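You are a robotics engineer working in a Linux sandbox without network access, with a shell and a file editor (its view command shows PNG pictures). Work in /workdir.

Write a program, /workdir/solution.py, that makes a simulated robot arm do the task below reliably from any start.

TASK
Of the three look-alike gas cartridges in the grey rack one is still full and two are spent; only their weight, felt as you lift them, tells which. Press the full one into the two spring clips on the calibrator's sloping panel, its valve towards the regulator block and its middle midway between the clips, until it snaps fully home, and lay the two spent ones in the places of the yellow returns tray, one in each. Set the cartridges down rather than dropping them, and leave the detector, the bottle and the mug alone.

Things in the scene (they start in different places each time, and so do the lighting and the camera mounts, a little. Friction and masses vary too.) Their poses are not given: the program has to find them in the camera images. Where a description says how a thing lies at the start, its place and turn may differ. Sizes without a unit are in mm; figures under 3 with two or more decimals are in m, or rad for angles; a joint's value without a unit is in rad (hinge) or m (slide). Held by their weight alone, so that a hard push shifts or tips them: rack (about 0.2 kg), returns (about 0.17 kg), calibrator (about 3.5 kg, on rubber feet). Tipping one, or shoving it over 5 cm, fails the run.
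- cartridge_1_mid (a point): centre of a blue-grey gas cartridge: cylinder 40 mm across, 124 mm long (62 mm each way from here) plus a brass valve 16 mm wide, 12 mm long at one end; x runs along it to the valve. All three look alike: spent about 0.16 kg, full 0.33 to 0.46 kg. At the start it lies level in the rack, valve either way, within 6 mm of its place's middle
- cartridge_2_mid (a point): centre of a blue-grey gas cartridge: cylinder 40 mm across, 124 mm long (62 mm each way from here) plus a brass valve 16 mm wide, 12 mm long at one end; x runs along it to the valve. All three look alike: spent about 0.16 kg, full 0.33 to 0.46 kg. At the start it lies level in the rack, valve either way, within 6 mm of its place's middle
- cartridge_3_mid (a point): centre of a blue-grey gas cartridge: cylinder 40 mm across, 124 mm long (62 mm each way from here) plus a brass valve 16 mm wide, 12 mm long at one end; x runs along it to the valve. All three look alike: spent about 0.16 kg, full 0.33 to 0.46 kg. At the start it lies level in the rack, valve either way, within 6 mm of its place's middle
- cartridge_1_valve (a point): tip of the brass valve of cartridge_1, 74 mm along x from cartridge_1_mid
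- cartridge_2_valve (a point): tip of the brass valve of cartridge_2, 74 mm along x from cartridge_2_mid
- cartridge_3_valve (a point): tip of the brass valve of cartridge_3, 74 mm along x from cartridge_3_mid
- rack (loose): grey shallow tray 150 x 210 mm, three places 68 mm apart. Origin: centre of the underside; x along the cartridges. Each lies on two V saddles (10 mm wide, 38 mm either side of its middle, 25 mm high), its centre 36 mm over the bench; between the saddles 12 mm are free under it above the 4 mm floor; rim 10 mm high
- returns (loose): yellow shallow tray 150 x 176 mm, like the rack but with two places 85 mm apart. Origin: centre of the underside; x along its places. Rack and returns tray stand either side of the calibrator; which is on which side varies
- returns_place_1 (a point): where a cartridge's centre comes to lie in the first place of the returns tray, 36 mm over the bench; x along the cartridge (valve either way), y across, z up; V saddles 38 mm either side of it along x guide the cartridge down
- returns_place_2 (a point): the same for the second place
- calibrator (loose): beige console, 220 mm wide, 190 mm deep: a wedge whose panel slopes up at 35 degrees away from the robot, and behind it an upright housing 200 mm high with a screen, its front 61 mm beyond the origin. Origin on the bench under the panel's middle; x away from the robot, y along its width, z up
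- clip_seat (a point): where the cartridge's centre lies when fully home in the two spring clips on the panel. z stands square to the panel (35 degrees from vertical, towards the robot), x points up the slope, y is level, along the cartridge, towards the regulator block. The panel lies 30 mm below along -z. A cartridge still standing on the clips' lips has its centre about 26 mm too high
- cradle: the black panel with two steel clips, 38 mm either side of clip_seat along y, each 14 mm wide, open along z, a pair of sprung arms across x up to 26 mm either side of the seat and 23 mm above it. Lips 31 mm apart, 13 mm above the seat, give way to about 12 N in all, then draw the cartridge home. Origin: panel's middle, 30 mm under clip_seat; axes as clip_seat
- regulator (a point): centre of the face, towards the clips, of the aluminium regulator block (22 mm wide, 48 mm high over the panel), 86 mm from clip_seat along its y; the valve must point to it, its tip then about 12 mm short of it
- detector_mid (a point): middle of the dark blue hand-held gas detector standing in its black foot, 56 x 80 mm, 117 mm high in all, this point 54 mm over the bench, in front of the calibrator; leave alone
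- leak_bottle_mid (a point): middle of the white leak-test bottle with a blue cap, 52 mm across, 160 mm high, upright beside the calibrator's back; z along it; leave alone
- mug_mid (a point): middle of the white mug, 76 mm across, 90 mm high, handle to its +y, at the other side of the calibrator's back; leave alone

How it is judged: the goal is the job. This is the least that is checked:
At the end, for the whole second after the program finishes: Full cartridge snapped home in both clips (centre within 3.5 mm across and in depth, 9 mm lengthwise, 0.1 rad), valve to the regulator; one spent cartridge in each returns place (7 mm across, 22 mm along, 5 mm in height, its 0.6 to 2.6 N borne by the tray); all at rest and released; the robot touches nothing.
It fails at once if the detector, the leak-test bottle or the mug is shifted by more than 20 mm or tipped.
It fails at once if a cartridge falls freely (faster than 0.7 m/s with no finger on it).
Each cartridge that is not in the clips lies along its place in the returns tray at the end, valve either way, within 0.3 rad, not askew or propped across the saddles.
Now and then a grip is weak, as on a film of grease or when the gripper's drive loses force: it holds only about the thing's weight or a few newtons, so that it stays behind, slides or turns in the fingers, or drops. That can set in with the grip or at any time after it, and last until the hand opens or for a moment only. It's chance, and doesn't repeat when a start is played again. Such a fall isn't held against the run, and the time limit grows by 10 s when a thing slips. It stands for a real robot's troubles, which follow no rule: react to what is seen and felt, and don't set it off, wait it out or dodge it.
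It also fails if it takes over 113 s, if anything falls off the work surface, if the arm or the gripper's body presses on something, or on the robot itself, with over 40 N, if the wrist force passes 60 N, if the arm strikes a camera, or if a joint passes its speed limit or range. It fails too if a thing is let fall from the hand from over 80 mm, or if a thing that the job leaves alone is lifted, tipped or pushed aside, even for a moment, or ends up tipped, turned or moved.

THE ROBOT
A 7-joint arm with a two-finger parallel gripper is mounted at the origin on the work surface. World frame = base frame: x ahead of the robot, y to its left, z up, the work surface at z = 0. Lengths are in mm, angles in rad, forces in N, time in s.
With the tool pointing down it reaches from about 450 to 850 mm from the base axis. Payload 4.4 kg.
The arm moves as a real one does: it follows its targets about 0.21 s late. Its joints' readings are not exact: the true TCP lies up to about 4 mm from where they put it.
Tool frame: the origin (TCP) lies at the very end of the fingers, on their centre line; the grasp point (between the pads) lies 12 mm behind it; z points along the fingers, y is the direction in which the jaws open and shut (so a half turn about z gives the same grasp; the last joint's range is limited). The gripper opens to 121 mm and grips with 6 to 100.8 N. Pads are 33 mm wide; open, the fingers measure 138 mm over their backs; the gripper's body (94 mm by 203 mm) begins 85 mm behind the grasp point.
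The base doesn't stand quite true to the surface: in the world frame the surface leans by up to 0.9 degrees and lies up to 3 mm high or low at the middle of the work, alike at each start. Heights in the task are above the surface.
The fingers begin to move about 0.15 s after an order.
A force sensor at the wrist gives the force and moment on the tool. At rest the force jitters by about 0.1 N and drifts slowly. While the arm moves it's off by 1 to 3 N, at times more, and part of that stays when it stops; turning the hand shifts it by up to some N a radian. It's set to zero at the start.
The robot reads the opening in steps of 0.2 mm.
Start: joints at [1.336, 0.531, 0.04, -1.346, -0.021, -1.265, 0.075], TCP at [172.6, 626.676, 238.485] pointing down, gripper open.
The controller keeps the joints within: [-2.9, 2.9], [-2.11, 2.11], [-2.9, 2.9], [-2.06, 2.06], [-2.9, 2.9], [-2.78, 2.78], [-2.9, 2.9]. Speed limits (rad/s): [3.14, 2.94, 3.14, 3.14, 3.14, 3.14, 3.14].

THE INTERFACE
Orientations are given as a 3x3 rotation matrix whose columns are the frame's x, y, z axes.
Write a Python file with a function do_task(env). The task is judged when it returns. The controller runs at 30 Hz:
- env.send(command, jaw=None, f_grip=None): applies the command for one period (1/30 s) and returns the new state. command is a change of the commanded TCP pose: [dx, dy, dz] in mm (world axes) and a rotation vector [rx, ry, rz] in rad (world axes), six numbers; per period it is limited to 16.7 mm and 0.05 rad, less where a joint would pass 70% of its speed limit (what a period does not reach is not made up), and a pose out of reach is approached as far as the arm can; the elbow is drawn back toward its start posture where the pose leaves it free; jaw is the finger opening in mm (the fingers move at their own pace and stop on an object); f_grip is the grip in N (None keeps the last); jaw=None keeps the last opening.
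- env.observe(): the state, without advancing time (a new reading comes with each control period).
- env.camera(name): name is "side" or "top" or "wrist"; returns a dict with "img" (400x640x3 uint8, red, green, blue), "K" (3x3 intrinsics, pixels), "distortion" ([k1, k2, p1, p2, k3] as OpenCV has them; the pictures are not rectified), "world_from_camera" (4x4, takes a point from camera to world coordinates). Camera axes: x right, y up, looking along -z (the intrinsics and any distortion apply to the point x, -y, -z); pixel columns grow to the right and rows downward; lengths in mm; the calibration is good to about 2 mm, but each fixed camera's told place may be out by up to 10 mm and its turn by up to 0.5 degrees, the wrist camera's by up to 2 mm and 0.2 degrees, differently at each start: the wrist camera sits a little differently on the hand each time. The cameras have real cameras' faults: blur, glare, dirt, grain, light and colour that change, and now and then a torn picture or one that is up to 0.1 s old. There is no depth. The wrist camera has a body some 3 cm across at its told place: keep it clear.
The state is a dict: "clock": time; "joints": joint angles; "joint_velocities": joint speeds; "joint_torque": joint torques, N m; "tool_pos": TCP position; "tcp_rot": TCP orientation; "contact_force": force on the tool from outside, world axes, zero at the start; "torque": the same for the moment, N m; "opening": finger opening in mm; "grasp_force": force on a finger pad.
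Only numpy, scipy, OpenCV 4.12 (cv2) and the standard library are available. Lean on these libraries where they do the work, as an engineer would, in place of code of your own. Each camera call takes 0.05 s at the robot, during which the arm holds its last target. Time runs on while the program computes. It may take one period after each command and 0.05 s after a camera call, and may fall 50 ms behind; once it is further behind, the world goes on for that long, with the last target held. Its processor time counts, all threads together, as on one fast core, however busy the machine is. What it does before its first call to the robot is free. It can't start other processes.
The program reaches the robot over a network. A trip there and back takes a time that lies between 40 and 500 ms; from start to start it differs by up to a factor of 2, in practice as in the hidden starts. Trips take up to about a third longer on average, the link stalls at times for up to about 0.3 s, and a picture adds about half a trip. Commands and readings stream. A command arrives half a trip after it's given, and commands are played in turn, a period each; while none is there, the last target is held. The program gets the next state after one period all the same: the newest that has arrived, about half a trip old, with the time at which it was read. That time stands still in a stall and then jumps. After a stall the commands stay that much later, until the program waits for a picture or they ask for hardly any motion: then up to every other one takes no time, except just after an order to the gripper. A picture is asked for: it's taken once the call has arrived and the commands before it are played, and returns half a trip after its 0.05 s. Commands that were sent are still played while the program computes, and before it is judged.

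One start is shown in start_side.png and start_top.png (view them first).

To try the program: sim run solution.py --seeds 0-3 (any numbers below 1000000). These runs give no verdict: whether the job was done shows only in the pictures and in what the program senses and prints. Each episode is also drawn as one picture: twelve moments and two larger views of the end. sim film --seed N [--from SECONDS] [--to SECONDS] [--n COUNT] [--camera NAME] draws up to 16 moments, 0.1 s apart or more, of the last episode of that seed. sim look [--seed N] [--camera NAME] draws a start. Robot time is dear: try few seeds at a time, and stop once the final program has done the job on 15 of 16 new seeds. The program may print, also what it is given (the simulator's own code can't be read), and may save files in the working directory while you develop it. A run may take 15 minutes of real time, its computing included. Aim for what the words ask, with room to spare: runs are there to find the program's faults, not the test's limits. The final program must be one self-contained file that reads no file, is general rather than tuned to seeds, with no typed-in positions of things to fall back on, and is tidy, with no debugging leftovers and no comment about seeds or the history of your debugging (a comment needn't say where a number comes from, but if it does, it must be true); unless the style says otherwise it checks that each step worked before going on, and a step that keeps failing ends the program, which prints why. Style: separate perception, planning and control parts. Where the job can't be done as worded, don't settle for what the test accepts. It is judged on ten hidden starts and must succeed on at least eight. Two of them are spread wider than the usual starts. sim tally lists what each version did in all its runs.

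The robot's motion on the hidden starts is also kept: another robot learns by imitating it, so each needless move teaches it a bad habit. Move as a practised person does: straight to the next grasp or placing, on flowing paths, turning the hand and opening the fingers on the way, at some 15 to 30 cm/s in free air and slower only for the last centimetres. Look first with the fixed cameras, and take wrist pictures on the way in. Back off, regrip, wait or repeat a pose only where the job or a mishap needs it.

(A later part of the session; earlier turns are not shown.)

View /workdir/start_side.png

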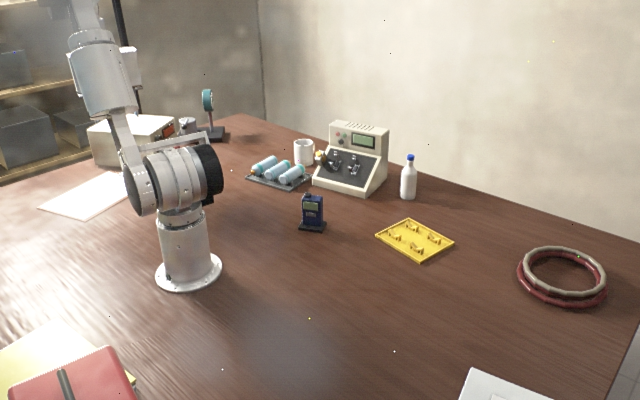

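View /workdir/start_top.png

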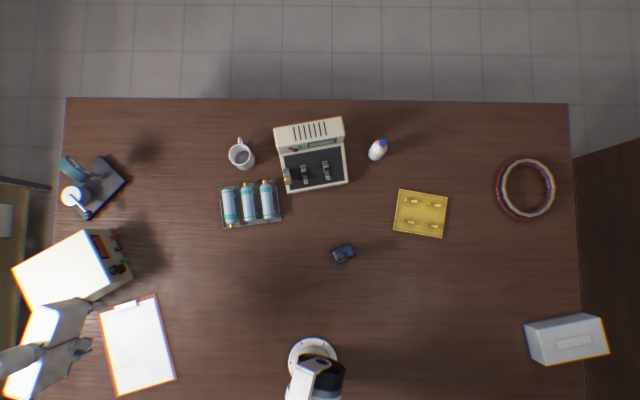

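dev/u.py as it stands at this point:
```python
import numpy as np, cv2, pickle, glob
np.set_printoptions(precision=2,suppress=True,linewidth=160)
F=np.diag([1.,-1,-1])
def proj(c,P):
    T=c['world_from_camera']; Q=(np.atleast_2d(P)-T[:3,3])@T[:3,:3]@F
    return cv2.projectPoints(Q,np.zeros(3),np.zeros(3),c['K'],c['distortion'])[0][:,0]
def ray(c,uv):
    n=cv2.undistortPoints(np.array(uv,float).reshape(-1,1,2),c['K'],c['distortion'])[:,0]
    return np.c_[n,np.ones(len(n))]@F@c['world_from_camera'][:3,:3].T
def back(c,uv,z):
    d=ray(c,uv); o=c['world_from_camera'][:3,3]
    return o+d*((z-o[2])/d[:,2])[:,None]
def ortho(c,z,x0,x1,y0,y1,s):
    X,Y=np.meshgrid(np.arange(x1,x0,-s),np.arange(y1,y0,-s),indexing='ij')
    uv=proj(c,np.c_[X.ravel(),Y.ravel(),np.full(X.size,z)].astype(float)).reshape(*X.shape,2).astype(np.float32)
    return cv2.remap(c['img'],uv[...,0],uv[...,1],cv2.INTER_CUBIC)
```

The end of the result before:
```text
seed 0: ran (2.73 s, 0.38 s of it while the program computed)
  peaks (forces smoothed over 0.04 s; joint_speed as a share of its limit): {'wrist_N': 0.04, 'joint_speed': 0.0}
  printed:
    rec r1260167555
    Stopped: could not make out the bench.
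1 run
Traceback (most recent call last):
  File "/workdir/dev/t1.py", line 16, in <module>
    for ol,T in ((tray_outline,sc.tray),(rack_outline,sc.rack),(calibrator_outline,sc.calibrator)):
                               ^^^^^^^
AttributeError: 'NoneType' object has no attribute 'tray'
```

```bash
cd /workdir/dev; python3 -c "
from u import *
l,p,N=pickle.load(open('../data/r1260167555.pkl','rb'))
for n in N: print(n)"; grep -n -A32 "def matches" ../solution.py
```

```text
('match_standing', 0, 1, 0.0294430360000002, 'tray_outline from [490. 225.   0.] yaw -0.262 pit 0.000 -> [490.1 226.3   0. ] yaw -0.208 pit 0.000 a0.99 e78.6')
('match_standing', 0, 1, 0.043042530999999995, 'rack_outline from [ 325. -800.    0.] yaw -1.047 pit 0.000 -> [ 327.1 -803.3   -0. ] yaw -1.094 pit 0.000 a0.08 e-75.0')
('match_standing', 0, 1, 0.023216676000000103, 'rack_outline from [ 310. -755.    0.] yaw 0.000 pit 0.000 -> [ 324.1 -754.9    0. ] yaw -0.030 pit 0.000 a0.08 e-74.9')
('match_standing', 0, 1, 0.023821184999999856, 'rack_outline from [ 285. -790.    0.] yaw 0.654 pit 0.000 -> [ 293.6 -791.5    0. ] yaw 0.692 pit 0.000 a0.07 e-76.5')
('match_standing', 0, 1, 0.03179708999999997, 'calibrator_outline from [ 310. -720.    0.] yaw -0.785 pit 0.000 -> [ 292.9 -713.6   -0. ] yaw -0.862 pit 0.000 a0.05 e-141.2')
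('match_standing', 0, 1, 0.031817703999999836, 'calibrator_outline from [ 340. -700.    0.] yaw -0.785 pit 0.000 -> [ 346.2 -697.7   -0. ] yaw -0.827 pit -0.000 a0.03 e-149.3')
('match_standing', 0, 1, 0.027994621000000164, 'calibrator_outline from [ 305. -685.    0.] yaw -0.785 pit 0.000 -> [ 306.3 -674.4    0. ] yaw -0.824 pit 0.000 a0.06 e-137.9')
('survey', 0, 1, 0.48576699200000006, '')
('match_standing', 0, 2, 0.030920347999999986, 'tray_outline from [490. 225.   0.] yaw -0.262 pit 0.000 -> [490.1 226.3   0. ] yaw -0.208 pit 0.000 a0.99 e78.6')
('match_standing', 0, 2, 0.03565481599999987, 'rack_outline from [ 325. -800.    0.] yaw -1.047 pit 0.000 -> [ 331.9 -798.8    0. ] yaw -1.092 pit -0.000 a0.08 e-75.0')
('match_standing', 0, 2, 0.02387075900000002, 'rack_outline from [ 310. -755.    0.] yaw 0.000 pit 0.000 -> [ 323.3 -762.    -0. ] yaw 0.037 pit -0.000 a0.09 e-73.8')
('match_standing', 0, 2, 0.023999416000000107, 'rack_outline from [ 285. -790.    0.] yaw 0.654 pit 0.000 -> [ 287.7 -791.2    0. ] yaw 0.693 pit 0.000 a0.05 e-79.3')
('match_standing', 0, 2, 0.03580412099999997, 'calibrator_outline from [ 310. -720.    0.] yaw -0.785 pit 0.000 -> [ 309.  -693.1   -0. ] yaw -0.742 pit 0.000 a0.06 e-139.0')
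('match_standing', 0, 2, 0.027784521999999923, 'calibrator_outline from [ 340. -700.    0.] yaw -0.785 pit 0.000 -> [ 348.2 -704.    -0. ] yaw -0.807 pit -0.000 a0.02 e-149.8')
('match_standing', 0, 2, 0.027983972999999995, 'calibrator_outline from [ 305. -685.    0.] yaw -0.785 pit 0.000 -> [ 309.2 -688.7   -0. ] yaw -0.755 pit 0.000 a0.06 e-139.2')
('survey', 0, 2, 0.5368247519999998, '')
('match_standing', 0, 3, 0.03936875899999981, 'tray_outline from [490. 225.   0.] yaw -0.262 pit 0.000 -> [490.1 226.2  -0. ] yaw -0.209 pit 0.000 a0.99 e78.6')
('match_standing', 0, 3, 0.040649903000000265, 'rack_outline from [ 325. -800.    0.] yaw -1.047 pit 0.000 -> [ 329.3 -801.6   -0. ] yaw -1.094 pit 0.000 a0.08 e-75.6')
('match_standing', 0, 3, 0.02755365799999998, 'rack_outline from [ 310. -755.    0.] yaw 0.000 pit 0.000 -> [ 322.9 -764.3    0. ] yaw 0.029 pit -0.000 a0.09 e-73.6')
('match_standing', 0, 3, 0.024001579999999745, 'rack_outline from [ 285. -790.    0.] yaw 0.654 pit 0.000 -> [ 289.4 -798.5    0. ] yaw 0.696 pit -0.000 a0.07 e-77.3')
('match_standing', 0, 3, 0.03873108699999994, 'calibrator_outline from [ 310. -720.    0.] yaw -0.785 pit 0.000 -> [ 309.3 -694.2   -0. ] yaw -0.738 pit 0.000 a0.06 e-137.5')
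('match_standing', 0, 3, 0.027296721999999995, 'calibrator_outline from [ 340. -700.    0.] yaw -0.785 pit 0.000 -> [ 348.2 -708.3    0. ] yaw -0.748 pit 0.000 a0.04 e-146.3')
('match_standing', 0, 3, 0.02789221899999994, 'calibrator_outline from [ 305. -685.    0.] yaw -0.785 pit 0.000 -> [ 308.9 -689.9   -0. ] yaw -0.754 pit 0.000 a0.06 e-139.7')
('survey', 0, 3, 0.48737888799999984, '')
344:    def matches(self, weights, patches, turns, allowed, count, grain=6.0):
345-        """Level poses at which a pattern of rectangles (x0, x1, y0, y1, value) correlates best."""
346-        image = self.channel(weights)
347-        size = max(np.hypot(max(-p[0], p[1]), max(-p[2], p[3])) for p in patches)
348-        n = int(size / self.CELL) + 1
349-        x, y = np.mgrid[-n:n + 1, -n:n + 1] * self.CELL
350-        window = (2 * int(0.7 * n) + 1,) * 2
351-        spread = np.sqrt(np.abs(cv2.blur(image ** 2, window) - cv2.blur(image, window) ** 2))
352-        spectrum = fft.rfft2(image)
353-        scores = []
354-        for turn in turns:
355-            u, v = x * np.cos(turn) + y * np.sin(turn), y * np.cos(turn) - x * np.sin(turn)
356-            kernel = np.full(x.shape, np.nan, np.float32)
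357-            for x0, x1, y0, y1, value in patches:
358-                kernel[(u > x0) & (u < x1) & (v > y0) & (v < y1)] = value
359-            kernel = fft.rfft2(np.nan_to_num(kernel - np.nanmean(kernel)), image.shape)
360-            scores.append(fft.irfft2(spectrum * kernel.conj()))
361-        scores = np.roll(scores, (n, n), (1, 2))
362-        score = scores.max(0) / (spread + grain) * (allowed & self.open)
363-        found = []
364-        for _ in range(count):
365-            i, j = np.unravel_index(score.argmax(), score.shape)
366-            found.append(pose((self.X[i, j], self.Y[i, j], 0), (0, 0, turns[scores[:, i, j].argmax()])))
367-            cv2.circle(score, (int(j), int(i)), int(35 / self.CELL), 0, -1)
368-        return found
369-
370-    def blob(self, weights, allowed):
371-        """Where the channel stands out most from its surroundings, on the scale of a mug."""
372-        image = self.channel(weights)
373-        contrast = (cv2.GaussianBlur(image, (0, 0), 18 / self.CELL)
374-                    - cv2.GaussianBlur(image, (0, 0), 45 / self.CELL))
375-        return self.points.reshape(-1, 3)[np.where(allowed, contrast, -np.inf).argmax(), :2]
376-
```

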